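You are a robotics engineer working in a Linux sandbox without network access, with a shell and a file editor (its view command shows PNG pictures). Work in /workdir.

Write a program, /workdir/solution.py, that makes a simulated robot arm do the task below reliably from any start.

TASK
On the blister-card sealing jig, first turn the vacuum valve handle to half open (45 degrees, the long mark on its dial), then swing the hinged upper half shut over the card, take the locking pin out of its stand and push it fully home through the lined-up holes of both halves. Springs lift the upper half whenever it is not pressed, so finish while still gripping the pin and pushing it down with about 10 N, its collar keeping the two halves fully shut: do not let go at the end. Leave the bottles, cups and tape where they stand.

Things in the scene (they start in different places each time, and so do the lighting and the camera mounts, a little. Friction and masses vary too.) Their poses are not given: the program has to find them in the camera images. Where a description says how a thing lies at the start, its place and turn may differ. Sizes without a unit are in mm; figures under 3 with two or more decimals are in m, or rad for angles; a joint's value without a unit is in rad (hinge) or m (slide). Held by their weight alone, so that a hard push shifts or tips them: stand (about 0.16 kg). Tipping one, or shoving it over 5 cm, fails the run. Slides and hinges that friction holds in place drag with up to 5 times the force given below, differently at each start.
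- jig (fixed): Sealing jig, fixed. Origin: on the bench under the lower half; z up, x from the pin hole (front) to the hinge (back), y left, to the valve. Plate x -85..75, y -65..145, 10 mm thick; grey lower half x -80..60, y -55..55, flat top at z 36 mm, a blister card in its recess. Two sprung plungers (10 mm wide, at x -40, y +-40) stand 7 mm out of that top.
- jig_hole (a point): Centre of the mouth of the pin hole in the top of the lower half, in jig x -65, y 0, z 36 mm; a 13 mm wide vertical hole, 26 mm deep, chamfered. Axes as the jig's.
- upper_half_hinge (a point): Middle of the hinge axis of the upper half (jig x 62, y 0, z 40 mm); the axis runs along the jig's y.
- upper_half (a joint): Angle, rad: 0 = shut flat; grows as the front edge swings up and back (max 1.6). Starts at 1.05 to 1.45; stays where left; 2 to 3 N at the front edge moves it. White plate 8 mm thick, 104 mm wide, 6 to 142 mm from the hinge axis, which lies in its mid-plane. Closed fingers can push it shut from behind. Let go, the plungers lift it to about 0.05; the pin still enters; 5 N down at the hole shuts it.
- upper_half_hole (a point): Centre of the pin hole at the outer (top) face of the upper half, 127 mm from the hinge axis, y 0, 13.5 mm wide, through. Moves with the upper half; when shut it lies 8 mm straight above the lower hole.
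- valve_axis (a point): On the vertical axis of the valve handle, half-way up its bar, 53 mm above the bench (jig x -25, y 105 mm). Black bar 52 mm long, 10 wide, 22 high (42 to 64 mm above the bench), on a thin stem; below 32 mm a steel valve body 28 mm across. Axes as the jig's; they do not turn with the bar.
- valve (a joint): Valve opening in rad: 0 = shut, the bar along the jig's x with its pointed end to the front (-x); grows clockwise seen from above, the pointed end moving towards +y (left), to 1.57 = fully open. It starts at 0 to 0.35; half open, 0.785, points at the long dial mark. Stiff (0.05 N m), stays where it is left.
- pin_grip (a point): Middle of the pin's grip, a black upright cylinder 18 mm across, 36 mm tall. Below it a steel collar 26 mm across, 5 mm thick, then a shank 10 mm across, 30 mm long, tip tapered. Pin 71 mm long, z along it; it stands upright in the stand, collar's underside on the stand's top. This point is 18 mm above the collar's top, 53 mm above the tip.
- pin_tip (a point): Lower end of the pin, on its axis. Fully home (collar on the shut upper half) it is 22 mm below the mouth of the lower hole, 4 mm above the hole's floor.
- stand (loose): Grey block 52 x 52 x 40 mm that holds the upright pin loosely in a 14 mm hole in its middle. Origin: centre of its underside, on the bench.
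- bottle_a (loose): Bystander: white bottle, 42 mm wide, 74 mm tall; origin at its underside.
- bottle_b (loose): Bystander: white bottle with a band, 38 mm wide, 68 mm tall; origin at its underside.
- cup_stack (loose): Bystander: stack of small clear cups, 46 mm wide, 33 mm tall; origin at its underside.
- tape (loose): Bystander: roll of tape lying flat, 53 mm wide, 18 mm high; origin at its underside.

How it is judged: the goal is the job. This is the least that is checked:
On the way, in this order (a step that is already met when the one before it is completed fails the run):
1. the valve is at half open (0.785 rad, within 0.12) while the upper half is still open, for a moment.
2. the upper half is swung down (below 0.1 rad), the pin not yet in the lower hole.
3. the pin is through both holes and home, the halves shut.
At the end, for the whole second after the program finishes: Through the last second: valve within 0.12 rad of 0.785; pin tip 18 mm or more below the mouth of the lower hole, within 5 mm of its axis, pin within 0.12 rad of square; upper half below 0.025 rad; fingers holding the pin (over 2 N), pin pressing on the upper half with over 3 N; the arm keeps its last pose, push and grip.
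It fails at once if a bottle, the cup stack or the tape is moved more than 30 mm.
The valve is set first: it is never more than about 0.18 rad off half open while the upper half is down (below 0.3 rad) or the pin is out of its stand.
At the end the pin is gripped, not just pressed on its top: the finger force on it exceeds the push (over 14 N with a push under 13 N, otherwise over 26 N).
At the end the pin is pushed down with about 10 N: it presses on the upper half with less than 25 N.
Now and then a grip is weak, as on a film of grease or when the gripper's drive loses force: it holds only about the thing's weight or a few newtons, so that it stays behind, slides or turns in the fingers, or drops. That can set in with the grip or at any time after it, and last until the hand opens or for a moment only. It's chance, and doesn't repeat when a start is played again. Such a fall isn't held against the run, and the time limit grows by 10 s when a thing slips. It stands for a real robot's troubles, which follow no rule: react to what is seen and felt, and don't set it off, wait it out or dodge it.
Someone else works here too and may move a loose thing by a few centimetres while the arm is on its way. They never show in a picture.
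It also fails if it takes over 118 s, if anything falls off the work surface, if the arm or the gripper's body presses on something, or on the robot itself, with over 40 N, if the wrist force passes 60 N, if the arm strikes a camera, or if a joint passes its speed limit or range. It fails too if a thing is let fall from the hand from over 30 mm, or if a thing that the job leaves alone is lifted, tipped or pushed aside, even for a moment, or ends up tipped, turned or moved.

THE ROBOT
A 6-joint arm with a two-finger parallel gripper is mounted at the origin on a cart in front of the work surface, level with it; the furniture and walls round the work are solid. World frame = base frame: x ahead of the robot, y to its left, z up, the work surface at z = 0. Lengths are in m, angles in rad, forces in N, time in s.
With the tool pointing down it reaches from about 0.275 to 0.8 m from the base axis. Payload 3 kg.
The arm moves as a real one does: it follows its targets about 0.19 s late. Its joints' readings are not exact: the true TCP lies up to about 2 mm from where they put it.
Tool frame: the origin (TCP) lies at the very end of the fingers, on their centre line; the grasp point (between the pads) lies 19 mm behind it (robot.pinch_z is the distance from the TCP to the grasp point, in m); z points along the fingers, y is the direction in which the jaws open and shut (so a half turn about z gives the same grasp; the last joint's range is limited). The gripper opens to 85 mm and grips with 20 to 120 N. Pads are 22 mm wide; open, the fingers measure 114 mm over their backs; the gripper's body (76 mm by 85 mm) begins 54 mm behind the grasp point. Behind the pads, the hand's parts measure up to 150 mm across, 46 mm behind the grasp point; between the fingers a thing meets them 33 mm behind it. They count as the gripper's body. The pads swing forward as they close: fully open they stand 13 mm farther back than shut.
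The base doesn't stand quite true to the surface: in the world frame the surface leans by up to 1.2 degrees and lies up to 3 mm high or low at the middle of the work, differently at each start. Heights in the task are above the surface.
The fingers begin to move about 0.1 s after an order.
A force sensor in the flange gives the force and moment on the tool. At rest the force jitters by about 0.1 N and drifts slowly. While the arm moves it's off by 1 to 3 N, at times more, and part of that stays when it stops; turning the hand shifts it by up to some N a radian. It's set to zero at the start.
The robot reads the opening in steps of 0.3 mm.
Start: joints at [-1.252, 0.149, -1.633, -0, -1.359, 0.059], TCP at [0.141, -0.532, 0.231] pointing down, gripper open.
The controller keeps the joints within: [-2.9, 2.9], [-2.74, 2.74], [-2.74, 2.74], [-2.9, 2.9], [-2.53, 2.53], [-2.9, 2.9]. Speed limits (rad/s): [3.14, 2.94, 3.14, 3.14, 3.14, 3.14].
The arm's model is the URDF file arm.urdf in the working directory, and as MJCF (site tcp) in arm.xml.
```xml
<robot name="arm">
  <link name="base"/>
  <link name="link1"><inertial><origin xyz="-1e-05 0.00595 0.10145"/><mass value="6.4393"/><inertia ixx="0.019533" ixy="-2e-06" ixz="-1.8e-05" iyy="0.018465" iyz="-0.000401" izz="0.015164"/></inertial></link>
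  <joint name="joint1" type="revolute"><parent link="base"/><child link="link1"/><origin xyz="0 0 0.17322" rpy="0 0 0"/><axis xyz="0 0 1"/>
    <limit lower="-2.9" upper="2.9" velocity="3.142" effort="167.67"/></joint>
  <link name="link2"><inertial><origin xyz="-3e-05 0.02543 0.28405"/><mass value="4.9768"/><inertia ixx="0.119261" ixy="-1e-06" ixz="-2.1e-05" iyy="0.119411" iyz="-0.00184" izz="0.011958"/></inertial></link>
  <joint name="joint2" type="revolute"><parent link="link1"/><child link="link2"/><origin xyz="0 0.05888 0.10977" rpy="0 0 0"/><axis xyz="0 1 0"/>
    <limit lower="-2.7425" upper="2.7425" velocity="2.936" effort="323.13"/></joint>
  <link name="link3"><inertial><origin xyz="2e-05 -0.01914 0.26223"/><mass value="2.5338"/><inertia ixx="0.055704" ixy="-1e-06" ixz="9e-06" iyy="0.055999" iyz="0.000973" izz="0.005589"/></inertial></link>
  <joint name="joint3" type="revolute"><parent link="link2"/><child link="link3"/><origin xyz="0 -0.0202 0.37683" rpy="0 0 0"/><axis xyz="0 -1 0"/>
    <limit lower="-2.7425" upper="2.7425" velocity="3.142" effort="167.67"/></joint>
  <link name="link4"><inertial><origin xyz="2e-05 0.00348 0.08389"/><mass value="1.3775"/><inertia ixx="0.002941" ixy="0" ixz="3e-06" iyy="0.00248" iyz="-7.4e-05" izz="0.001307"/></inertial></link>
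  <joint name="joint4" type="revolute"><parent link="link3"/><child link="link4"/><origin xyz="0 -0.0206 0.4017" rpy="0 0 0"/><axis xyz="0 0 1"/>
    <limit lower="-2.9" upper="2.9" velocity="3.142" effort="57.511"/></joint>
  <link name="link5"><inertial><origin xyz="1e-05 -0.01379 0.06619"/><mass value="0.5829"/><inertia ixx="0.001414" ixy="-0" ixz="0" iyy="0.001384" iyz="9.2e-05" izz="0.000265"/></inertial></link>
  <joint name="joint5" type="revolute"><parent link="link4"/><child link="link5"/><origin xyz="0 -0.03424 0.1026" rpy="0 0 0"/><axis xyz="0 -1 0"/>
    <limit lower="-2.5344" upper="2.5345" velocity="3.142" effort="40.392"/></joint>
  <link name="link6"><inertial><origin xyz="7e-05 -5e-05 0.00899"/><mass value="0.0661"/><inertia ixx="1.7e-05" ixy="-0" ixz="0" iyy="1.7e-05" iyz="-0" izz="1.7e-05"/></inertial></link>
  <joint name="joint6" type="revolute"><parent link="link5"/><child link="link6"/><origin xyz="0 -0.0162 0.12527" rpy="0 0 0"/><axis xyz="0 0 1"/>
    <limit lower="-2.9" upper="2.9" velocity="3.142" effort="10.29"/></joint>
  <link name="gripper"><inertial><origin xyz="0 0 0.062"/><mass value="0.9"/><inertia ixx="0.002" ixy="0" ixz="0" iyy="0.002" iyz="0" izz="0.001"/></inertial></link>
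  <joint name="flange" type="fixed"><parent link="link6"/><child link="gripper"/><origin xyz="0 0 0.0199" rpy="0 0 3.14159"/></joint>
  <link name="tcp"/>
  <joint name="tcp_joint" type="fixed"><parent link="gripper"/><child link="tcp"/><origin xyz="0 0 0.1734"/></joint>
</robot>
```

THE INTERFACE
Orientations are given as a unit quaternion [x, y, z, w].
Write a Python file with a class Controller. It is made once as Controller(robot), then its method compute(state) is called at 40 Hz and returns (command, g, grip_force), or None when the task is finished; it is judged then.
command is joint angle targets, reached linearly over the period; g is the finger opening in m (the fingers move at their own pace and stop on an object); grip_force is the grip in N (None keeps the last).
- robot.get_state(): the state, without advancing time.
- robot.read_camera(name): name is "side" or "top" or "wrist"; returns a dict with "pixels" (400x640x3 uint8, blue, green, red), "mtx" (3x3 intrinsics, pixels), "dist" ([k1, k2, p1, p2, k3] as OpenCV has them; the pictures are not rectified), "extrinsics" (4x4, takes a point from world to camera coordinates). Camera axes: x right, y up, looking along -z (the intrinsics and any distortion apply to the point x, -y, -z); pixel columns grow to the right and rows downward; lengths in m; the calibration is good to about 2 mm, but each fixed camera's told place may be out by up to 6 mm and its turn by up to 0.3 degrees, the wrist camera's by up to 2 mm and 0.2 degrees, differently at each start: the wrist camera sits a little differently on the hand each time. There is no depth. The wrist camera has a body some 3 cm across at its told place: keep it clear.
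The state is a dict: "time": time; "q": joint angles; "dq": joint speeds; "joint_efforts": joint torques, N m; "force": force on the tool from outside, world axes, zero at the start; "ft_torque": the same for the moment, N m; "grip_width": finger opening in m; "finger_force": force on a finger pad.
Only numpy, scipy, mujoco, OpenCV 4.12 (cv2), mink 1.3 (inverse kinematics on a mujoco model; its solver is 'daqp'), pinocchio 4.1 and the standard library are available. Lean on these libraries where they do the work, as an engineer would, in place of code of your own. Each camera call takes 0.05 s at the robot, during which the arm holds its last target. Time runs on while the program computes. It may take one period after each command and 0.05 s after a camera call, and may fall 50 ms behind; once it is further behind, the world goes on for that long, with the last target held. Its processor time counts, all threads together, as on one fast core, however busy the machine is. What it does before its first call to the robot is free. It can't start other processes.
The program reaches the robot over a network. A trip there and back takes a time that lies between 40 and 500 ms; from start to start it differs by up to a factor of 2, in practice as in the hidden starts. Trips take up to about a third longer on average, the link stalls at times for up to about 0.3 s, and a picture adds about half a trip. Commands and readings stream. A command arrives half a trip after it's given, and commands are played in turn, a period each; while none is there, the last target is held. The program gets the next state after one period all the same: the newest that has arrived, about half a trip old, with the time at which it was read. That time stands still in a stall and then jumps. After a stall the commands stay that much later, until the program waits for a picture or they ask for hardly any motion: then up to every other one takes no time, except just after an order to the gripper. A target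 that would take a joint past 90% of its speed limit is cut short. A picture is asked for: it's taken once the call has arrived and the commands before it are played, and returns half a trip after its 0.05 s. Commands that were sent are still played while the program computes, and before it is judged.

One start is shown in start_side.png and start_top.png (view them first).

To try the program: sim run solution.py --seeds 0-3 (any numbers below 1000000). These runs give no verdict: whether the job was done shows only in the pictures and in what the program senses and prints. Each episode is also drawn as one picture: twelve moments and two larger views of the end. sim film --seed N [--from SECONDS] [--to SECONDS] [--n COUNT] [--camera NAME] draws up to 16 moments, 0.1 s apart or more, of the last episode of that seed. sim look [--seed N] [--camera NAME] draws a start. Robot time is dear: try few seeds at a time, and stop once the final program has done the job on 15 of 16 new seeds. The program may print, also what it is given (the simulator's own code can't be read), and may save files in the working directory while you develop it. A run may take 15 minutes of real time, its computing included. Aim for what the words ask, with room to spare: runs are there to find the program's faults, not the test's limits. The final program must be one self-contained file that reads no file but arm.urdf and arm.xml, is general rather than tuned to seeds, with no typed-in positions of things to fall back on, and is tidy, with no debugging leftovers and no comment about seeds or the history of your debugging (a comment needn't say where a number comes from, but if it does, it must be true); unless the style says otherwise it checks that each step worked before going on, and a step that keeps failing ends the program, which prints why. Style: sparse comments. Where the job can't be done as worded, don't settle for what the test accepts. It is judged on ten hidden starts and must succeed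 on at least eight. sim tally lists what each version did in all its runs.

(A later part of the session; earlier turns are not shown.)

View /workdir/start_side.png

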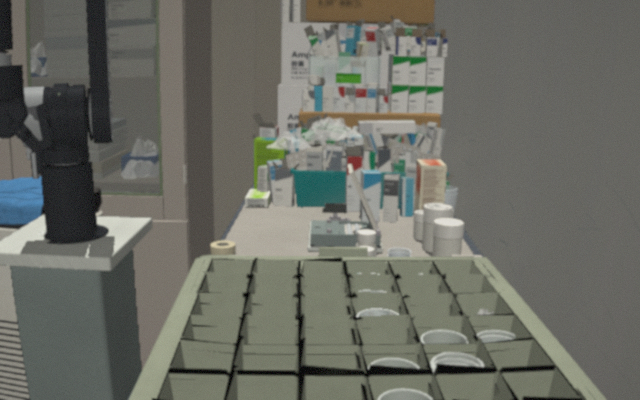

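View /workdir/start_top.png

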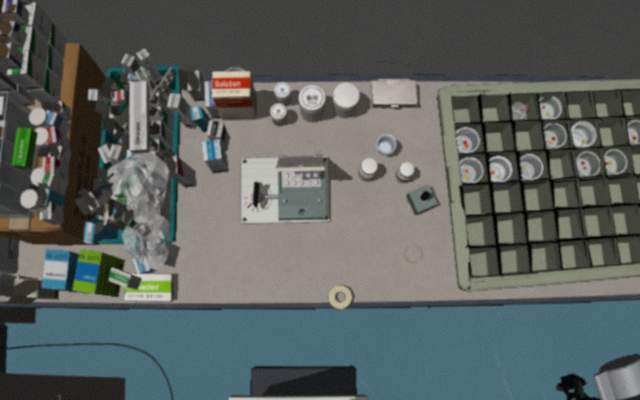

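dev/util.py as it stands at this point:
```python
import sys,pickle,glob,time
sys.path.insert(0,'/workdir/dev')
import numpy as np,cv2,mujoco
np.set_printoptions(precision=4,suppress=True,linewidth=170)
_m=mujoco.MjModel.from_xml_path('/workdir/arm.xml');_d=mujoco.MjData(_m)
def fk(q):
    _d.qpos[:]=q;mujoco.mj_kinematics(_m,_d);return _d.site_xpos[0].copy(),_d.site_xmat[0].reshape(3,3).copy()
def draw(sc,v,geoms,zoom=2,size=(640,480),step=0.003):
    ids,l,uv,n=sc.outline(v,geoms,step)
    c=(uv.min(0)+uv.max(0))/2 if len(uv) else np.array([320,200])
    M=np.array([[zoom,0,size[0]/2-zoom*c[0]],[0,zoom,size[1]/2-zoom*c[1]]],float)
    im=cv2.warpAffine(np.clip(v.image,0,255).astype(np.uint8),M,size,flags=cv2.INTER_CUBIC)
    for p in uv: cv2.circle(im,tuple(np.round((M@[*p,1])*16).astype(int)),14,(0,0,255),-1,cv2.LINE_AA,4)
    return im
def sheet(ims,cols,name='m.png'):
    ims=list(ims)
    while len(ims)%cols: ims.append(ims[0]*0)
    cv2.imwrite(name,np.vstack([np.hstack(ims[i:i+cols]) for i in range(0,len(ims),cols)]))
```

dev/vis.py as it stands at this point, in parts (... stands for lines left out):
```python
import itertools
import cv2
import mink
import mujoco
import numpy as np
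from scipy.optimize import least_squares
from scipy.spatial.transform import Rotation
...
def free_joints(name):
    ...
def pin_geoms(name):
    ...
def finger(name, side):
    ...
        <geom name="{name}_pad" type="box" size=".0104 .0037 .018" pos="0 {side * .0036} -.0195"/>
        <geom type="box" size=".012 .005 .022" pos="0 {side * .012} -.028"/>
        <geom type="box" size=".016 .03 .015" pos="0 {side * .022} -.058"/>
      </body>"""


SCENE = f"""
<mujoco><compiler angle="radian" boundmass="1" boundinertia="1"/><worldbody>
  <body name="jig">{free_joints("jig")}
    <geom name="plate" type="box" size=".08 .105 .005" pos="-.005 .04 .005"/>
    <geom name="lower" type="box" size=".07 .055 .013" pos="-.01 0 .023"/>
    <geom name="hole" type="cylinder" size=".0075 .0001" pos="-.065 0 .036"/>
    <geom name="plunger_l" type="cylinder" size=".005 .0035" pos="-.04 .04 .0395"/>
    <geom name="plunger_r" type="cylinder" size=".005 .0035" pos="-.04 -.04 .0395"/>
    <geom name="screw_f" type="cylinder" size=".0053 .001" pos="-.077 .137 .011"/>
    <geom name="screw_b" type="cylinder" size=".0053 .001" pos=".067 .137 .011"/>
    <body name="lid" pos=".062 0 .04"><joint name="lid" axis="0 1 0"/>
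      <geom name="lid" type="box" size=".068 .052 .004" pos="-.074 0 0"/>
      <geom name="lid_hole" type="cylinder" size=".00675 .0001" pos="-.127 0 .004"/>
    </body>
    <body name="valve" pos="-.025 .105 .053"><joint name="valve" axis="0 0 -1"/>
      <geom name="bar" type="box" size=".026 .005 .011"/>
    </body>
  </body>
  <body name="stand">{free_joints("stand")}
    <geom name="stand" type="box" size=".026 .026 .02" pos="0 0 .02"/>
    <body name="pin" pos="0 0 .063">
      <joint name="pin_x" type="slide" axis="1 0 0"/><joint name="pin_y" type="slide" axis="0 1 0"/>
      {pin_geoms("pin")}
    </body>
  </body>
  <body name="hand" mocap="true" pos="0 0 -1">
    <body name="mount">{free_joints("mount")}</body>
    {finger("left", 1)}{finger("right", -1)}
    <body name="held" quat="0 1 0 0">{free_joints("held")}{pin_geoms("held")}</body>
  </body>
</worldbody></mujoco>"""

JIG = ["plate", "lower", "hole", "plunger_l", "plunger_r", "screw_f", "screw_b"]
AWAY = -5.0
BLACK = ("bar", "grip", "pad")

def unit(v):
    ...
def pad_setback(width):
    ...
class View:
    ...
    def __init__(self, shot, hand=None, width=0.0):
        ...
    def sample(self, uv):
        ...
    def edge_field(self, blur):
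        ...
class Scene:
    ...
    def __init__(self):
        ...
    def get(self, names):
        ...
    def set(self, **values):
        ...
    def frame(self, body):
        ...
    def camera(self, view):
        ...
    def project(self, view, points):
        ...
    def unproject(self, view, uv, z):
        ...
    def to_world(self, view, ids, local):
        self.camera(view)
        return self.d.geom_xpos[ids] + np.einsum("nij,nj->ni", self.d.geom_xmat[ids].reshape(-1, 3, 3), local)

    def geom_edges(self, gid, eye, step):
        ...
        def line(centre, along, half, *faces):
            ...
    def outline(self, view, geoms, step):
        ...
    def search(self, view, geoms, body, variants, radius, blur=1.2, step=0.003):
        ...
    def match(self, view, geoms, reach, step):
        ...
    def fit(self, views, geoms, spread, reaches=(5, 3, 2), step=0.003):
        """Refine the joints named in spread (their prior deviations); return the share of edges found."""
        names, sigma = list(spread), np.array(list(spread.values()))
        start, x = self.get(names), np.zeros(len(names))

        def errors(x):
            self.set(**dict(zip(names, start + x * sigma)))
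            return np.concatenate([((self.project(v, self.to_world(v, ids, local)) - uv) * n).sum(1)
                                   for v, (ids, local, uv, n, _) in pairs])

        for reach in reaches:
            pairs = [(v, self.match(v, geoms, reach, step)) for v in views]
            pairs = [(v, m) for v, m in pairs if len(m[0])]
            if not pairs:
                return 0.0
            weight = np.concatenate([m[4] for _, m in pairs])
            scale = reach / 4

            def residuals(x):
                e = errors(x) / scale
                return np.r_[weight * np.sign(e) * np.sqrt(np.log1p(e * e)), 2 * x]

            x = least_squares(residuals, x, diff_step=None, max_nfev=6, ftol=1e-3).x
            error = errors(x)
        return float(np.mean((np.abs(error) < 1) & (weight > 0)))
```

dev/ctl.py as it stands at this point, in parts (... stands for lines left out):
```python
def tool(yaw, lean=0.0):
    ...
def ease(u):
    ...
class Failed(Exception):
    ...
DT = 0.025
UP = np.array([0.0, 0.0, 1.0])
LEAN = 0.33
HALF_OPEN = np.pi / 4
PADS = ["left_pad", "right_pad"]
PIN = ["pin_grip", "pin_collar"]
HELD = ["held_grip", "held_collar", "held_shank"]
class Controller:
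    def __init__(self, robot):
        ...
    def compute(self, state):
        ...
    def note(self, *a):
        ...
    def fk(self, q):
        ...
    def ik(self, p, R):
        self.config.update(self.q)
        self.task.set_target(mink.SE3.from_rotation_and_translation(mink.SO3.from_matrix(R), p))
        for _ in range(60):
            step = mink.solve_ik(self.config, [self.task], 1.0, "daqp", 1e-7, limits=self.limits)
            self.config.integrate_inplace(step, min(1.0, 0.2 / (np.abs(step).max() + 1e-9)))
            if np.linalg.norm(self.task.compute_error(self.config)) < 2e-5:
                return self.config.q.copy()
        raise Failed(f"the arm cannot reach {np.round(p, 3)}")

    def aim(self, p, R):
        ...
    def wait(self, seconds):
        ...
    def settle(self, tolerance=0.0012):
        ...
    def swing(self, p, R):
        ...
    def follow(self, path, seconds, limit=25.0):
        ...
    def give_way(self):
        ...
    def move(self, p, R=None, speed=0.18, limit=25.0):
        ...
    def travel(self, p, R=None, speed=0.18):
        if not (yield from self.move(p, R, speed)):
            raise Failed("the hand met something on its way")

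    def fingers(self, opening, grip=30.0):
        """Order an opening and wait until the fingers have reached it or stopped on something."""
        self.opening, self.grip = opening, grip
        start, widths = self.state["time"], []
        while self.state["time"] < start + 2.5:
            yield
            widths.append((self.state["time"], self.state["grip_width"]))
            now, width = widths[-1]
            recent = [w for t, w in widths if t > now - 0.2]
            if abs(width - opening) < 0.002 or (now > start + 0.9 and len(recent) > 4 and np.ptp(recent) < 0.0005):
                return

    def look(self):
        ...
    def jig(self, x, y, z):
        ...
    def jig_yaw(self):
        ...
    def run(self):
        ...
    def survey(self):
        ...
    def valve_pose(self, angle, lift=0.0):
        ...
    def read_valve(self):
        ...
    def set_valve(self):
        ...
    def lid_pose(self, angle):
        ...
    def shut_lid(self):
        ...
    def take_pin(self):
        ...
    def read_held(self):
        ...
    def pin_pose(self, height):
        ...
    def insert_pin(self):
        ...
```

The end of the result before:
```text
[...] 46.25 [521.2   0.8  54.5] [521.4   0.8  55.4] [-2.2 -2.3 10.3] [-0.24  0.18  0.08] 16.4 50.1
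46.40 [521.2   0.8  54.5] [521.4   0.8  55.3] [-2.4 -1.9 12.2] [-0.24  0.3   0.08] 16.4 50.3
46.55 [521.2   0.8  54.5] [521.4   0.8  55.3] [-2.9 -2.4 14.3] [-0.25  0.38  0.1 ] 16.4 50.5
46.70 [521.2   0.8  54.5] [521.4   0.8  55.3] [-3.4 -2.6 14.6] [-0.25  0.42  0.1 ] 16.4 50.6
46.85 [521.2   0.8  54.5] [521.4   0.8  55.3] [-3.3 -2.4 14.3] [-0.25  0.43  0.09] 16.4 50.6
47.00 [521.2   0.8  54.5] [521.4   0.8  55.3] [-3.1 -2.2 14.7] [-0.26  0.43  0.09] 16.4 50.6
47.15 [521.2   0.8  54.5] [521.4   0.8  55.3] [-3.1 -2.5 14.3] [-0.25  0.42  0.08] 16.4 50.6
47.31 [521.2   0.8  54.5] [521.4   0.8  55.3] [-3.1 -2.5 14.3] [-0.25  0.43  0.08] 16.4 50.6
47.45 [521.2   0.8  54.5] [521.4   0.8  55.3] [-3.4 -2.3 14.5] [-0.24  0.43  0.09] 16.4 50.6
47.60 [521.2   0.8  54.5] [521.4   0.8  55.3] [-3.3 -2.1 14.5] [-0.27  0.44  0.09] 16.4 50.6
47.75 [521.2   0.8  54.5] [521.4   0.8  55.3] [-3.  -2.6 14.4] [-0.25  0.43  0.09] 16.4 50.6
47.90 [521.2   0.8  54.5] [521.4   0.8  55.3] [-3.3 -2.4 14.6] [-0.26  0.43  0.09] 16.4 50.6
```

```bash
cd /workdir; cat > solution.py <<'E'
"""Blister-card jig: set the valve half open, shut the upper half (the lid), push the locking pin home."""
import itertools

import cv2
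import mink
import mujoco
import numpy as np
from scipy.optimize import least_squares
from scipy.spatial.transform import Rotation

cv2.setNumThreads(1)

DT = 0.025
UP = np.array([0.0, 0.0, 1.0])
HALF_OPEN = np.pi / 4
LEAN = 0.33             # the wrist camera looks straight down and clears the open lid
GAP = 0.038             # opening for reaching round the bar or the pin
VALVE_GRIP, PIN_GRIP, PUSH = 20.0, 50.0, 10.0
PIN_REACH = 0.014       # fingertips below the middle of the pin's grip, just short of the collar
PIN_TIP = 0.053         # the tip below the middle of the grip
HOME = -0.022           # the tip's height over the mouth of the lower hole when home
CARRY = 0.085           # the tip's height when carried, clear of the bottles
OVER_LID = 0.215        # fingertip height that clears the open lid
AWAY = -5.0             # height at which a model is parked while the thing is elsewhere


def joints(name, hinges="xyz"):
    axes = {"x": "1 0 0", "y": "0 1 0", "z": "0 0 1"}
    return "".join([f'<joint name="{name}_{a}" type="slide" axis="{axes[a]}"/>' for a in axes]
                   + [f'<joint name="{name}_r{a}" axis="{axes[a]}"/>' for a in hinges])


def pin_geoms(name):
    """The grip is drawn short for its chamfer, the shank for its taper."""
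    return f"""
      <geom name="{name}_grip" type="cylinder" size=".009 .017" pos="0 0 -.001"/>
      <geom name="{name}_collar" type="cylinder" size=".013 .0025" pos="0 0 -.0205"/>
      <geom name="{name}_shank" type="cylinder" size=".005 .0125" pos="0 0 -.0355"/>"""


def finger(name, side):
    return f"""
      <body name="{name}">{joints(name, "")}
        <geom name="{name}_pad" type="box" size=".0104 .0037 .018" pos="0 {side * .0036} -.0195"/>
        <geom name="{name}_back" type="box" size=".012 .005 .022" pos="0 {side * .012} -.036"/>
        <geom name="{name}_link" type="box" size=".016 .027 .015" pos="0 {side * .029} -.06"/>
      </body>"""


SCENE = f"""
<mujoco><compiler angle="radian" boundmass="1" boundinertia="1"/><worldbody>
  <body name="jig">{joints("jig")}
    <geom name="plate" type="box" size=".08 .105 .005" pos="-.005 .04 .005"/>
    <geom name="lower" type="box" size=".07 .055 .013" pos="-.01 0 .023"/>
    <geom name="hole" type="cylinder" size=".0075 .0001" pos="-.065 0 .036"/>
    <geom name="plunger_l" type="cylinder" size=".005 .0035" pos="-.04 .04 .0395"/>
    <geom name="plunger_r" type="cylinder" size=".005 .0035" pos="-.04 -.04 .0395"/>
    <geom name="screw_f" type="cylinder" size=".0053 .001" pos="-.077 .137 .011"/>
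    <geom name="screw_b" type="cylinder" size=".0053 .001" pos=".067 .137 .011"/>
    <body name="lid" pos=".062 0 .04"><joint name="lid" axis="0 1 0"/>
      <geom name="lid" type="box" size=".068 .052 .004" pos="-.074 0 0"/>
      <geom name="lid_hole" type="cylinder" size=".00675 .0001" pos="-.127 0 .004"/>
    </body>
    <body name="valve" pos="-.025 .105 .053"><joint name="valve" axis="0 0 -1"/>
      <geom name="bar" type="box" size=".026 .005 .011"/>
    </body>
  </body>
  <body name="stand">{joints("stand")}
    <geom name="stand" type="box" size=".026 .026 .02" pos="0 0 .02"/>
  </body>
  <body name="pin">{joints("pin", "")}{pin_geoms("pin")}</body>
  <body name="lying">{joints("lying", "zy")}<body euler="0 -1.5708 0">{pin_geoms("lying")}</body></body>
  <body name="hand" mocap="true" pos="0 0 {AWAY}">
    <body name="mount">{joints("mount", "")}</body>
    {finger("left", 1)}{finger("right", -1)}
    <body name="held" quat="0 1 0 0">{joints("held", "y")}{pin_geoms("held")}</body>
  </body>
</worldbody></mujoco>"""

JIG = ["plate", "lower", "hole", "plunger_l", "plunger_r", "screw_f", "screw_b", "bar"]
LID = ["lid", "lid_hole"]
PIN, LYING, HELD = ([f"{n}_grip", f"{n}_collar", f"{n}_shank"] for n in ("pin", "lying", "held"))
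FINGERS = [f"{side}_{part}" for part in ("pad", "back", "link") for side in ("left", "right")]
BLACK = ("bar", "grip", "pad")
JIG_SPREAD = dict(jig_x=0.003, jig_y=0.003, jig_z=0.002, jig_rx=0.005, jig_ry=0.005, jig_rz=0.005)


class Failed(Exception):
    pass


def tool(yaw, lean=0.0):
    """Hand pointing down with the camera towards yaw; lean tips its top away from that side."""
    return Rotation.from_euler("ZY", [yaw, -lean]).as_matrix() @ np.diag([1.0, -1, -1])


def ease(u):
    return u ** 3 * (10 - 15 * u + 6 * u * u)


def sweep(**ranges):
    return [dict(zip(ranges, values)) for values in itertools.product(*ranges.values())]


def around(centre, half, step):
    n = round(half / step)
    return centre + step * np.arange(-n, n + 1)


class View:
    """One picture with its camera; hand pose and opening are given for the wrist camera."""

    def __init__(self, shot, hand=None, width=0.0):
        self.mtx, self.dist = np.array(shot["mtx"], float), np.array(shot["dist"], float)
        self.pose = np.linalg.inv(shot["extrinsics"]) @ np.diag([1.0, -1, -1, 1])
        self.hand, self.width = hand, width
        self.image = cv2.GaussianBlur(shot["pixels"].astype(np.float32), (0, 0), 0.7)
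        self.size = np.array(self.image.shape[1::-1])
        log = cv2.GaussianBlur(np.log(self.image + 20), (0, 0), 1.0)
        gx, gy = (cv2.Sobel(log, -1, *d, scale=1 / 8) for d in ((1, 0), (0, 1)))
        xx, yy, xy = ((a * b).mean(2) for a, b in ((gx, gx), (gy, gy), (gx, gy)))
        energy = xx + yy + 0.025 ** 2
        value = self.image.max(2)
        blackness = np.clip(1.5 - 3 * value / np.percentile(value[::4, ::4], 75), -1, 1)
        # Edge direction as a doubled-angle vector that saturates with contrast, and blackness.
        self.field = np.dstack([(xx - yy) / energy, 2 * xy / energy, blackness]).astype(np.float32)

    def sample(self, uv):
        return cv2.remap(self.image, uv.astype(np.float32), None, cv2.INTER_LINEAR,
                         borderMode=cv2.BORDER_REPLICATE)


class Scene:
    """The known shapes as a MuJoCo model whose joints are fitted to the edges in pictures."""

    def __init__(self):
        self.m = mujoco.MjModel.from_xml_string(SCENE)
        self.d = mujoco.MjData(self.m)
        self.set(stand_z=AWAY, pin_z=AWAY, lying_z=AWAY, held_z=AWAY)

    def __getitem__(self, joint):
        return float(self.d.joint(joint).qpos[0])

    def set(self, **values):
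        for name, value in values.items():
            self.d.joint(name).qpos[0] = value
        mujoco.mj_kinematics(self.m, self.d)

    def put(self, body, p):
        self.set(**{f"{body}_{a}": v for a, v in zip("xyz", p)})

    def frame(self, body):
        b = self.d.body(body)
        return b.xpos.copy(), b.xmat.reshape(3, 3).copy()

    def point(self, body, *local):
        p, R = self.frame(body)
        return p + R @ local

    def bench(self, p):
        origin, R = self.frame("jig")
        return np.r_[p[:2], origin[2] - R[:2, 2] @ (p[:2] - origin[:2])]

    def put_hand(self, p, R, width):
        self.d.mocap_pos[0] = p
        mujoco.mju_mat2Quat(self.d.mocap_quat[0], R.ravel())
        back = -0.013 * (width / 0.085) ** 2
        self.set(left_y=width / 2, right_y=-width / 2, left_z=back, right_z=back)

    def camera(self, view):
        """Put the hand where it was for this view; return the camera's corrected place and its turn."""
        p, R = view.hand or (AWAY * UP, np.eye(3))
        self.put_hand(p, R, view.width)
        shift = self.frame("mount")[0] - p if view.hand else 0
        return view.pose[:3, 3] + shift, view.pose[:3, :3]

    def project(self, view, points):
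        eye, R = self.camera(view)
        local = np.atleast_2d(points - eye) @ R
        return cv2.projectPoints(local, np.zeros(3), np.zeros(3), view.mtx, view.dist)[0][:, 0]

    def unproject(self, view, uv, z):
        eye, R = self.camera(view)
        xy = cv2.undistortPoints(np.array(uv, float).reshape(1, 1, 2), view.mtx, view.dist).ravel()
        ray = R @ [*xy, 1]
        return eye + ray * (z - eye[2]) / ray[2]

    def pixels(self, view, ids, local):
        self.camera(view)
        turns = self.d.geom_xmat[ids].reshape(-1, 3, 3)
        points = self.d.geom_xpos[ids] + np.einsum("nij,nj->ni", turns, local)
        return self.project(view, points), points

    def geom_edges(self, gid, eye, step):
        """Points and tangents along a geom's edges, in its own frame; of a black one only the silhouette."""
        size, axes = self.m.geom_size[gid], np.eye(3)
        eye = (eye - self.d.geom_xpos[gid]) @ self.d.geom_xmat[gid].reshape(3, 3)
        edges = []

        def line(centre, along, half, *faces):
            s = np.arange(step / 2, half - step / 3, step)
            edges.append(np.broadcast_arrays(centre + np.r_[-s, s][:, None] * along, along, *faces))

        if self.m.geom_type[gid] == mujoco.mjtGeom.mjGEOM_BOX:
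            for k, a, b in itertools.product(range(3), (1, -1), (1, -1)):
                faces = a * axes[k - 1], b * axes[k - 2]
                line(sum(faces) * size, axes[k], size[k], *faces)
        else:
            r, h = size[:2]
            a = np.linspace(0, 2 * np.pi, max(12, int(3 * np.pi * r / step)), endpoint=False)
            out = np.c_[np.cos(a), np.sin(a), 0 * a]
            for cap in (axes[2], -axes[2]) if h > 0.002 else (axes[2],):
                edges.append(np.broadcast_arrays(r * out + h * cap, np.cross(cap, out), out, cap))
            if h > 0.005 and np.hypot(*eye[:2]) > 2 * r:
                for side in (1, -1):
                    a = np.arctan2(eye[1], eye[0]) + side * np.arccos(r / np.hypot(*eye[:2]))
                    line(r * np.array([np.cos(a), np.sin(a), 0]), axes[2], h, eye, -eye)
        points, tangents, *faces = (np.vstack(part) for part in zip(*edges))
        first, second = (((eye - points) * face).sum(1) > 0 for face in faces)
        keep = first ^ second if self.m.geom(gid).name.endswith(BLACK) else first | second
        return points[keep], tangents[keep]

    def outline(self, view, geoms, step):
        """Visible edge points of the geoms: geom ids, local points, pixels and normals in the picture."""
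        eye, _ = self.camera(view)
        gids = [self.m.geom(g).id for g in geoms]
        edges = [self.geom_edges(g, eye, step) for g in gids]
        ids = np.repeat(gids, [len(p) for p, _ in edges])
        local, tangents = (np.vstack(part) for part in zip(*edges))
        uv, points = self.pixels(view, ids, local)
        along = self.pixels(view, ids, local + 1e-3 * tangents)[0] - uv
        length = np.linalg.norm(along, axis=1) + 1e-9
        hit = np.zeros(1, np.int32)
        reach = np.array([mujoco.mj_ray(self.m, self.d, eye, p - eye, None, 1, -1, hit) for p in points])
        keep = ((reach < 0) | (reach > 0.997)) & (length > 0.3 * np.median(length))
        keep &= np.all((uv > 4) & (uv < view.size - 5), axis=1)
        normals = along[:, ::-1] * [1, -1] / length[:, None]
        return ids[keep], local[keep], uv[keep], normals[keep]

    def silhouette(self, view, geom, step=0.002):
        gid = self.m.geom(geom).id
        local, _ = self.geom_edges(gid, self.camera(view)[0], step)
        uv, _ = self.pixels(view, np.full(len(local), gid), local)
        return cv2.convexHull(np.round(uv).astype(np.int32))

    def search(self, view, geoms, variants, radius, bodies=(), step=0.003):
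        """Slide the outline of each variant over the picture, keep the best and return its score."""
        field = view.field.copy()
        for geom in FINGERS if view.hand else ():
            cv2.fillConvexPoly(field, self.silhouette(view, geom), 0)
        best = -np.inf, {}, np.zeros(2)
        for variant in variants:
            self.set(**variant)
            _, _, uv, n = self.outline(view, geoms, step)
            if len(uv) < 10:
                continue
            uv = np.round(uv).astype(int)
            low, high = uv.min(0), uv.max(0) + 1
            template = np.zeros((*(high - low)[::-1], 3), np.float32)
            template[uv[:, 1] - low[1], uv[:, 0] - low[0], :2] = np.c_[n[:, 0] ** 2 - n[:, 1] ** 2, 2 * n.prod(1)]
            template /= template.any(2).sum() + 10
            for geom in geoms:
                if geom.endswith(BLACK):
                    mask = np.zeros(template.shape[:2], np.uint8)
                    cv2.fillConvexPoly(mask, self.silhouette(view, geom) - low.astype(np.int32), 1)
                    template[..., 2] += 0.3 * mask / (mask.sum() + 1)
            first, last = np.maximum(low - radius, 0), high + radius
            scores = cv2.matchTemplate(field[first[1]:last[1], first[0]:last[0]], template, cv2.TM_CCORR)
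            _, score, _, at = cv2.minMaxLoc(scores)
            if score > best[0]:
                best = score, variant, first + at - low
        score, variant, shift = best
        self.set(**variant)
        p = self.d.geom(geoms[0]).xpos.copy()
        for body in bodies:
            move = self.unproject(view, self.project(view, p)[0] + shift, p[2]) - p
            self.put(body, self.frame(body)[0] + move)
        return score

    def match(self, view, geoms, reach, step):
        """Pair each outline point with the nearest clear edge across it."""
        ids, local, uv, n = self.outline(view, geoms, step)
        if len(ids) < 10:
            return None
        s = np.arange(-reach - 1, reach + 1.01, 0.5)
        line = uv[:, None] + s[:, None] * n[:, None]
        along = (n[:, ::-1] * [1, -1])[:, None]
        profile = np.mean([view.sample(line + k * along) for k in (-1.5, 0, 1.5)], axis=0)
        slope = np.linalg.norm(profile[:, 2:] - profile[:, :-2], axis=2)
        contrast = (slope / (np.linalg.norm(profile[:, 1:-1], axis=2) + 30))[:, 1:-1]
        a, b, c = slope[:, :-2], slope[:, 1:-1], slope[:, 2:]
        strength = contrast / (contrast + 0.04) * ((b >= a) & (b > c))
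        k = np.argmax(strength * np.exp(-0.5 * (s[2:-2] / reach) ** 2), axis=1)
        a, b, c, strength = (x[np.arange(len(k)), k] for x in (a, b, c, strength))
        offset = s[2:-2][k] + 0.25 * (a - c) / np.minimum(a - 2 * b + c, -1e-6)
        weight = np.clip(2 * strength - 0.4, 0, 1)
        return ids, local, uv + np.where(weight > 0, offset, 0)[:, None] * n, n, weight

    def fit(self, views, geoms, spread, reaches=(5, 3, 2), step=0.002):
        """Refine the joints named in spread (their prior deviations); return the share of edges found."""
        sigma = np.array(list(spread.values()))
        start, x = np.array([self[name] for name in spread]), np.zeros(len(spread))

        def errors(x):
            self.set(**dict(zip(spread, start + x * sigma)))
            return np.concatenate([((self.pixels(view, ids, local)[0] - uv) * n).sum(1)
                                   for view, (ids, local, uv, n, _) in pairs])

        def residuals(x):
            e = errors(x) * 4 / reach
            return np.r_[weight * np.sign(e) * np.sqrt(np.log1p(e * e)), 2 * x]

        for reach in reaches:
            pairs = [(view, m) for view in views if (m := self.match(view, geoms, reach, step))]
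            if not pairs:
                return 0.0
            weight = np.concatenate([m[4] for _, m in pairs])
            x = least_squares(residuals, x, max_nfev=6, ftol=1e-3).x
            error = errors(x)
        return float(np.mean((np.abs(error) < 1) & (weight > 0)))


class Arm:
    """Motion, fingers and wrist pictures. The generators yield once per control period."""

    def __init__(self, robot):
        self.robot = robot
        model = mujoco.MjModel.from_xml_path("arm.xml")
        self.config = mink.Configuration(model)
        self.task = mink.FrameTask("tcp", "site", 1.0, 0.3)
        self.limits = [mink.ConfigurationLimit(model)]
        self.opening, self.grip = 0.085, VALVE_GRIP
        self.state = self.q = self.p = self.R = self.mount = None

    def fk(self, q):
        self.config.update(q)
        pose = self.config.get_transform_frame_to_world("tcp", "site")
        return pose.translation(), pose.rotation().as_matrix()

    def ik(self, p, R, seed=None):
        self.config.update(self.q if seed is None else seed)
        self.task.set_target(mink.SE3.from_rotation_and_translation(mink.SO3.from_matrix(R), p))
        for _ in range(60):
            step = mink.solve_ik(self.config, [self.task], 1.0, "daqp", 1e-7, limits=self.limits)
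            self.config.integrate_inplace(step, min(1.0, 0.2 / (np.abs(step).max() + 1e-9)))
            if np.linalg.norm(self.task.compute_error(self.config)) < 2e-5:
                return self.config.q.copy()
        raise Failed(f"the arm cannot reach {np.round(p, 3)}")

    def aim(self, p, R):
        self.q, self.p, self.R = self.ik(p, R), p, R

    def wait(self, seconds):
        for _ in range(round(seconds / DT)):
            yield

    def settle(self):
        for i in range(60):
            stopped = i > 36 and np.abs(self.state["dq"]).max() < 0.01
            if stopped or np.abs(self.state["q"] - self.q).max() < 0.0012:
                return
            yield

    def tare(self):
        yield from self.settle()
        forces = []
        for _ in range(10):
            yield
            forces.append(self.state["force"])
        return np.mean(forces, axis=0)

    def swing(self, goal, least=0.8):
        start = self.q
        n = int(max(least, 1.3 * np.abs(goal - start).max()) / DT)
        for i in range(n):
            self.q = start + ease((i + 1) / n) * (goal - start)
            yield
        self.p, self.R = self.fk(goal)

    def follow(self, path, seconds, limit=25.0):
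        """Run along path(0..1). On a force over the limit, go back to where it arose and return False."""
        tare = self.state["force"]
        n = int(seconds / DT)
        for i in range(n):
            if np.linalg.norm(self.state["force"] - tare) > limit:
                yield from self.swing(self.state["q"], 0.1)
                return False
            self.aim(*path(ease((i + 1) / n)))
            yield
        return True

    def try_move(self, p, R=None, speed=0.18, limit=25.0):
        p0, R0 = self.p, self.R
        turn = Rotation.from_matrix((R0 if R is None else R) @ R0.T).as_rotvec()
        seconds = max(np.linalg.norm(p - p0) / speed, np.linalg.norm(turn) / 0.8) + 0.3
        return (yield from self.follow(
            lambda u: (p0 + u * (p - p0), Rotation.from_rotvec(u * turn).as_matrix() @ R0), seconds, limit))

    def move(self, p, R=None, speed=0.18):
        if not (yield from self.try_move(p, R, speed)):
            raise Failed("the hand met something on its way")

    def rise(self, z, speed=0.18):
        if z > self.p[2]:
            yield from self.move(np.r_[self.p[:2], z], speed=speed)

    def fingers(self, opening, grip):
        """Order an opening and wait until the fingers have reached it or stopped on something."""
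        self.opening, self.grip = opening, grip
        start, seen = self.state["time"], {}
        while self.state["time"] < start + 2.5:
            yield
            now, width = self.state["time"], self.state["grip_width"]
            seen[now] = width
            recent = [w for t, w in seen.items() if t > now - 0.15]
            stopped = len(recent) > 3 and np.ptp(recent) < 0.0005
            if abs(width - opening) < 0.002 or stopped and (now > start + 1.3 or width < seen[min(seen)] - 0.003):
                return

    def look(self):
        yield from self.settle()
        shot = self.robot.read_camera("wrist")
        self.state = self.robot.get_state()
        if self.mount is None:
            p, R = self.fk(self.state["q"])
            self.mount = shot["extrinsics"] @ np.block([[R, p[:, None]], [np.eye(4)[3]]])
        hand = np.linalg.inv(shot["extrinsics"]) @ self.mount
        return View(shot, (hand[:3, 3], hand[:3, :3]), self.state["grip_width"])


class Controller(Arm):
    def __init__(self, robot):
        super().__init__(robot)
        self.scene = Scene()
        self.steps = self.run()

    def compute(self, state):
        self.state = state
        try:
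            next(self.steps)
        except StopIteration:
            return None
        except Failed as why:
            self.say(f"stopped: {why}")
            return None
        return self.q, self.opening, self.grip

    def say(self, text):
        print(f"{self.state['time']:5.1f} s  {text}")

    def jig(self, x, y, z):
        return self.scene.point("jig", x, y, z)

    def run(self):
        self.q = self.state["q"].copy()
        self.p, self.R = self.fk(self.q)
        yield from self.survey()
        yield from self.set_valve()
        yield from self.shut_lid()
        yield from self.lock()

    # Finding the jig

    def rough_survey(self):
        sc = self.scene
        top = View(self.robot.read_camera("top"))
        middle = sc.unproject(top, top.size / 2, 0.0)
        sc.put("jig", middle)
        sc.set(lid=1.25, valve=0.17, stand_z=AWAY, pin_z=AWAY)
        jig = sc.search(top, JIG, sweep(jig_rz=around(0, 0.8, 0.04)), 170, ["jig"], 0.004)
        found = sc.frame("jig")[0]
        sc.put("jig", AWAY * UP)
        sc.put("stand", middle)
        sc.put("pin", middle + 0.063 * UP)
        stand = sc.search(top, ["stand", "pin_grip"], sweep(stand_rz=np.arange(0, 1.57, 0.1)), 170,
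                          ["stand", "pin"], 0.002)
        sc.put("jig", found)
        return jig > 0.45 and stand > 0.45

    def survey(self):
        sc = self.scene
        if not any(self.rough_survey() for _ in range(3)):
            raise Failed("the top camera does not show the jig and the stand")
        yield from self.rise(self.p[2] + 0.08)
        for shift in (0.0, -0.02, 0.02):
            above = self.jig(-0.07 + shift, 0.05 + shift, OVER_LID + 0.01)
            yield from self.swing(self.ik(above, tool(sc["jig_rz"], LEAN)))
            view = yield from self.look()
            sc.set(mount_x=0, mount_y=0, mount_z=0)
            pads = sc.fit([view], FINGERS[:2], dict(mount_x=0.002, mount_y=0.002, mount_z=0.002), (8, 5, 3, 2), 0.001)
            sc.search(view, JIG, sweep(jig_rz=around(sc["jig_rz"], 0.06, 0.015)), 30, ["jig"])
            sc.search(view, ["lid"], sweep(lid=np.arange(0.9, 1.6, 0.02)), 1)
            sc.search(view, ["bar"], sweep(valve=np.arange(-0.1, 1.6, 0.05)), 2)
            spread = dict(JIG_SPREAD, jig_z=0.004, jig_rx=0.012, jig_ry=0.012, jig_rz=0.05, lid=0.05, valve=0.1)
            if min(pads, sc.fit([view], JIG + ["lid"], spread, step=0.003)) > 0.55:
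                self.say(f"jig at {np.round(self.jig(0, 0, 0), 3)}, valve {sc['valve']:.2f}, lid {sc['lid']:.2f}")
                return
        raise Failed("the jig or the fingers could not be measured in the wrist picture")

    def measure_jig(self, view, geoms, joint, values):
        """Find one of the jig's joints among the values and refine the jig's pose from close by."""
        sc = self.scene
        before = sc.d.qpos.copy()
        sc.search(view, geoms, sweep(**{joint: values}), 3)
        if sc.fit([view], sorted({*JIG, *geoms}), {**JIG_SPREAD, "valve": 0.03, joint: 0.05}) > 0.5:
            return True
        sc.set(**{name: before[sc.m.joint(name).qposadr[0]] for name in (*JIG_SPREAD, "valve", "lid")})
        return False

    def read_joint(self, geoms, joint, values):
        for _ in range(3):
            if self.measure_jig((yield from self.look()), geoms, joint, values):
                return self.scene[joint]
            yield from self.rise(self.p[2] + 0.025)
        raise Failed(f"the {joint} could not be measured in the wrist picture")

    # The valve

    def valve_pose(self, angle, lift=0.0):
        R = self.scene.frame("jig")[1] @ tool(-angle, LEAN)
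        return self.jig(-0.025, 0.105, 0.056 + lift) + 0.010 * R[:, 2], R

    def set_valve(self):
        angles = np.arange(-0.1, 1.6, 0.05)
        self.opening = GAP
        yield from self.move(*self.valve_pose(self.scene["valve"], 0.15))
        yield from self.move(*self.valve_pose(self.scene["valve"], 0.04))
        angle = yield from self.read_joint(["bar"], "valve", angles)
        for _ in range(4):
            yield from self.move(*self.valve_pose(angle, 0.03))
            yield from self.move(*self.valve_pose(angle), speed=0.05)
            yield from self.settle()
            yield from self.fingers(0.0, VALVE_GRIP)
            if 0.006 < self.state["grip_width"] < 0.015:
                turn = HALF_OPEN - angle
                yield from self.follow(lambda u: self.valve_pose(angle + u * turn), 1.0 + 2.5 * abs(turn), 40)
                yield from self.settle()
            yield from self.fingers(GAP, VALVE_GRIP)
            yield from self.rise(self.p[2] + 0.04, 0.07)
            angle = yield from self.read_joint(["bar"], "valve", angles)
            self.say(f"valve at {angle:.3f} rad")
            if abs(angle - HALF_OPEN) < 0.04:
                return
        raise Failed("the valve does not turn to half open")

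    # The lid

    def lid_pose(self, angle):
        """The front edge of the shut fingertips on the lid's back, 116 mm from the hinge."""
        c, s = np.cos(angle), np.sin(angle)
        edge = np.array([0.062 - 0.116 * c + 0.004 * s, 0, 0.04 + 0.116 * s + 0.004 * c])
        return self.jig(*edge + [0.011, 0, 0]), self.scene.frame("jig")[1] @ tool(0)

    def shut_lid(self):
        for _ in range(3):
            start = self.scene["lid"] + 0.13
            clear = min(OVER_LID, 0.075 + 0.145 * np.sin(start))
            p, R = self.lid_pose(start)
            yield from self.rise(clear)
            self.opening = 0.0
            yield from self.move(np.r_[p[:2], max(clear, self.p[2])], R)
            yield from self.move(p, R, 0.08)
            yield from self.follow(lambda u: self.lid_pose(start + u * (0.03 - start)), 1.5 + 1.8 * start, 35)
            yield from self.settle()
            yield from self.rise(self.p[2] + 0.02, 0.05)
            self.opening = GAP
            yield from self.move(np.r_[self.jig(-0.065, 0, 0)[:2], self.p[2] + 0.04], tool(0))
            angle = yield from self.read_joint(LID, "lid", np.r_[0:0.2:0.01, 0.2:1.0:0.03])
            self.say(f"lid at {angle:.3f} rad")
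            if angle < 0.09:
                return
        raise Failed("the lid does not stay down")

    # The pin

    def lock(self):
        take = self.take_from_stand
        for _ in range(7):
            seated = yield from take()
            if seated and self.sound_grip() and (yield from self.press()):
                return
            if seated and self.holding():
                yield from self.let_go()
                take = self.take_in_hole
            else:
                take = yield from self.find_pin()
        raise Failed("the pin keeps getting away")

    def holding(self):
        return 0.013 < self.state["grip_width"] < 0.022

    def sound_grip(self):
        square = abs(self.scene["held_ry"]) < 0.08 and abs(self.scene["held_z"] - PIN_REACH) < 0.006
        return self.holding() and square and self.state["finger_force"] > 0.7 * PIN_GRIP

    def close_on(self, body, tilt=0.0):
        """Close the fingers on the pin and move its model into the hand."""
        sc = self.scene
        yield from self.settle()
        yield from self.fingers(0.0, PIN_GRIP)
        x, _, z = (sc.frame(body)[0] - self.p) @ self.R
        sc.set(held_x=x, held_y=0, held_z=-z, held_ry=tilt, pin_z=AWAY, lying_z=AWAY)
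        return self.holding()

    def see_in_stand(self, view, radius):
        sc = self.scene
        sc.put("stand", sc.bench(sc.frame("stand")[0]))
        sc.put("pin", sc.point("stand", 0, 0, 0.063))
        sc.set(stand_rx=sc["jig_rx"], stand_ry=sc["jig_ry"])
        turns = np.arange(0, 1.57, 0.06) if radius > 30 else around(sc["stand_rz"], 0.75, 0.06)
        sc.search(view, ["stand"] + PIN, sweep(stand_rz=turns), radius, ["stand", "pin"], 0.002)
        stand = sc.fit([view], ["stand"], dict(stand_x=0.004, stand_y=0.004, stand_z=0.004, stand_rz=0.05))
        return stand > 0.45 and self.see_upright(view, sc.point("stand", 0, 0, 0.063))

    def see_upright(self, view, p):
        sc = self.scene
        sc.put("pin", p)
        score = sc.search(view, PIN, [{}], 10, ["pin"], 0.0015)
        share = sc.fit([view], PIN, dict(pin_x=0.002, pin_y=0.002, pin_z=0.0005), step=0.0015)
        if score > 0.5 and share > 0.45:
            return True
        sc.set(pin_z=AWAY)
        return False

    def take_from_stand(self):
        sc = self.scene
        yield from self.move(np.r_[sc["stand_x"] - 0.01, sc["stand_y"], 0.15], tool(0))
        if not self.see_in_stand((yield from self.look()), 120):
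            return False
        for _ in range(3):
            yield from self.move(sc.frame("pin")[0] + 0.026 * UP)
            if not self.see_in_stand((yield from self.look()), 120):
                return False
            pin = sc.frame("pin")[0]
            if np.linalg.norm((pin - self.p)[:2]) < 0.004:
                break
        else:
            return False
        yield from self.move(pin - PIN_REACH * UP, speed=0.05)
        if not (yield from self.close_on("pin")):
            return False
        if self.state["finger_force"] < 0.7 * PIN_GRIP:
            self.say("weak grip in the stand")
            return False
        yield from self.rise(self.p[2] + 0.034, 0.04)
        return (yield from self.insert())

    def take_in_hole(self):
        sc = self.scene
        sc.set(held_z=AWAY)
        yield from self.rise(self.p[2] + 0.03, 0.06)
        yield from self.move(self.jig(-0.065, 0, 0.105), tool(0))
        view = yield from self.look()
        sc.put("pin", self.in_hole())
        self.measure_jig(view, LID, "lid", np.arange(0, 0.1, 0.01))
        if not self.see_upright(view, self.in_hole()):
            return False
        yield from self.move(sc.frame("pin")[0] - PIN_REACH * UP, speed=0.05)
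        return (yield from self.close_on("pin"))

    def in_hole(self):
        return self.scene.point("lid", -0.127, 0, 0.004) + 0.023 * UP

    def let_go(self):
        self.say("letting go of the pin in the hole to grip it anew")
        yield from self.move(self.p + max(0.0, self.seat_height() - self.tip_height()) * UP, speed=0.02)
        yield from self.settle()
        yield from self.fingers(GAP, PIN_GRIP)

    def tip_offset(self):
        sc = self.scene
        tilt = sc["held_ry"]
        return np.array([sc["held_x"] - PIN_TIP * np.sin(tilt), -sc["held_y"], PIN_TIP * np.cos(tilt) - sc["held_z"]])

    def tip_height(self):
        p, R = self.fk(self.state["q"])
        return (p + R @ self.tip_offset() - self.jig(-0.065, 0, 0.036))[2]

    def seat_height(self):
        """The tip's height when the collar meets the lid."""
        return HOME + 0.127 * self.scene["lid"]

    def hole_pose(self, height, aside=0.0):
        """The hand's pose with the held pin square over the hole, its tip at that height."""
        tilt = self.scene["held_ry"]
        lean = tilt if abs(tilt) > 0.06 else 0.0
        R = self.scene.frame("jig")[1] @ tool(-self.scene["jig_rz"], lean)
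        return self.jig(-0.065, 0, 0.036 + height) - R @ self.tip_offset() + [aside, 0, 0], R

    def see_held(self, view):
        sc = self.scene
        expected = {name: sc[name] for name in ("held_x", "held_y", "held_z", "held_ry")}
        slides = expected["held_z"] + np.arange(-0.03, 0.005, 0.002)
        for turn in (0.0, 0.8):
            sc.set(**expected)
            tilts = around(expected["held_ry"], turn, 0.1)
            sc.search(view, HELD, sweep(held_z=slides, held_ry=tilts), 1, step=0.002)
            spread = dict(held_x=0.001, held_y=0.0005, held_z=0.003, held_ry=0.02 + 0.1 * turn)
            if sc.fit([view], HELD, spread, step=0.001) > 0.45:
                return True
        sc.set(**expected)
        return False

    def insert(self):
        """Carry the pin to the jig and lower it through the holes until its collar is nearly down."""
        yield from self.rise(self.p[2] + CARRY - 0.036 - self.tip_height_aimed())
        if not self.holding():
            return False
        yield from self.move(*self.hole_pose(CARRY - 0.036))
        for aside in (0.0, 0.0, 0.0025, -0.0025, 0.005, -0.005):
            view = yield from self.look()
            if not self.holding():
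                return False
            if not self.see_held(view):
                self.say("the pin is hard to see in the fingers")
            self.measure_jig(view, LID, "lid", np.arange(0, 0.1, 0.01))
            yield from self.move(*self.hole_pose(self.seat_height() + 0.034, aside), speed=0.05)
            tare = yield from self.tare()
            for height in np.arange(self.seat_height() + 0.034, self.seat_height() + 0.002, -0.009 * DT):
                force = self.state["force"] - tare
                if not self.holding():
                    return False
                if force[2] > 4.5 and self.tip_height() > -0.006 or np.linalg.norm(force) > 15:
                    break
                self.aim(*self.hole_pose(height, aside))
                yield
            else:
                self.zero = tare
                return True
            self.say(f"the pin caught {1000 * self.tip_height():.0f} mm over the lower hole")
            yield from self.move(self.p + (0.04 - self.tip_height_aimed()) * UP, speed=0.05)
        raise Failed("the pin does not enter the holes")

    def tip_height_aimed(self):
        return (self.p + self.R @ self.tip_offset() - self.jig(-0.065, 0, 0.036))[2]

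    def press(self):
        """Push the lid against its stop, ease off to the holding push and check the result."""
        sc = self.scene
        tare = self.zero
        bottomed, steady = False, 0.0
        for _ in range(round(22 / DT)):
            force, above = self.state["force"] - tare, self.tip_height() - HOME
            if not self.sound_grip() or above < -0.004:
                self.say("the grip gave way under the push")
                return False
            bottomed = bottomed or force[2] > (13.0 if above < 0.0025 else 24.0)
            error = force[2] - PUSH
            steady = steady + DT if bottomed and abs(error) < 1.2 else 0.0
            if steady > 1.0:
                break
            sideways = 5e-5 * (force[:2] - np.clip(force[:2], -3, 3))
            vertical = 9e-5 * error * (abs(error) > 0.8) if bottomed else -0.002 if above > 0.004 else -0.001
            self.aim(self.p + DT * np.r_[sideways, vertical], self.R)
            yield
        else:
            self.say("the push does not settle")
            return False
        rest = sc["lid"]
        seen = self.measure_jig((yield from self.look()), LID, "lid", np.arange(-0.01, 0.1, 0.01))
        yield from self.wait(0.3)
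        push = (self.state["force"] - tare)[2]
        self.say(f"tip {-1000 * self.tip_height():.1f} mm down, lid {sc['lid']:.3f}, valve {sc['valve']:.3f}, "
                 f"push {push:.1f} N, grip {self.state['finger_force']:.0f} N")
        if seen and sc["lid"] < 0.025 and above < 0.004 and abs(push - PUSH) < 3 and self.sound_grip():
            return True
        sc.set(lid=rest)
        return False

    def find_pin(self):
        raise Failed("lost")
E
python - <<'E'
s=open('dev/log.py').read()
s=s.replace("            name = f","            print(' '.join(f'{k[0]}:{g[0][:7]}={r:.2f}' for k,_,g,r,_ in s.fits))\n            name = f")
open('dev/log.py','w').write(s)
E
for s in $(seq 6 35); do sim look --seed $s --camera top; done | tail -1
cat > dev/t4.py <<'E'
from util import *
sys.path.insert(0,'/workdir')
from solution import *
d=pickle.load(open(sorted(glob.glob('data/a*'))[1],'rb'))
class R:
    def read_camera(s,n): return dict(d[0],pixels=s.im)
r=R();ims=[]
for i in list(range(1,7))+list(range(8,38)):
    r.im=cv2.imread(f'pics/look_{i}.png');c=Controller(r);sc=c.scene
    g=sc.search;S=[]
    sc.search=lambda *a,**k:(S.append(g(*a,**k)),S[-1])[1]
    t=time.time();c.rough_survey();print(i,np.round(S,2),np.round([sc[n] for n in('jig_x','jig_y','jig_rz','stand_x','stand_y')],3),round(time.time()-t,2))
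    ims.append(draw(sc,View(r.read_camera('top')),JIG+['stand','pin_grip'],1.1,(320,220),.008))
sheet(ims,6)
E
ls pics | grep look | wc -l; ls pics | grep look | sort -V | tail -32 | head -3
```

```text
picture: /workdir/pics/look_37.png
37
look_6.png
look_7.png
look_8.png
```

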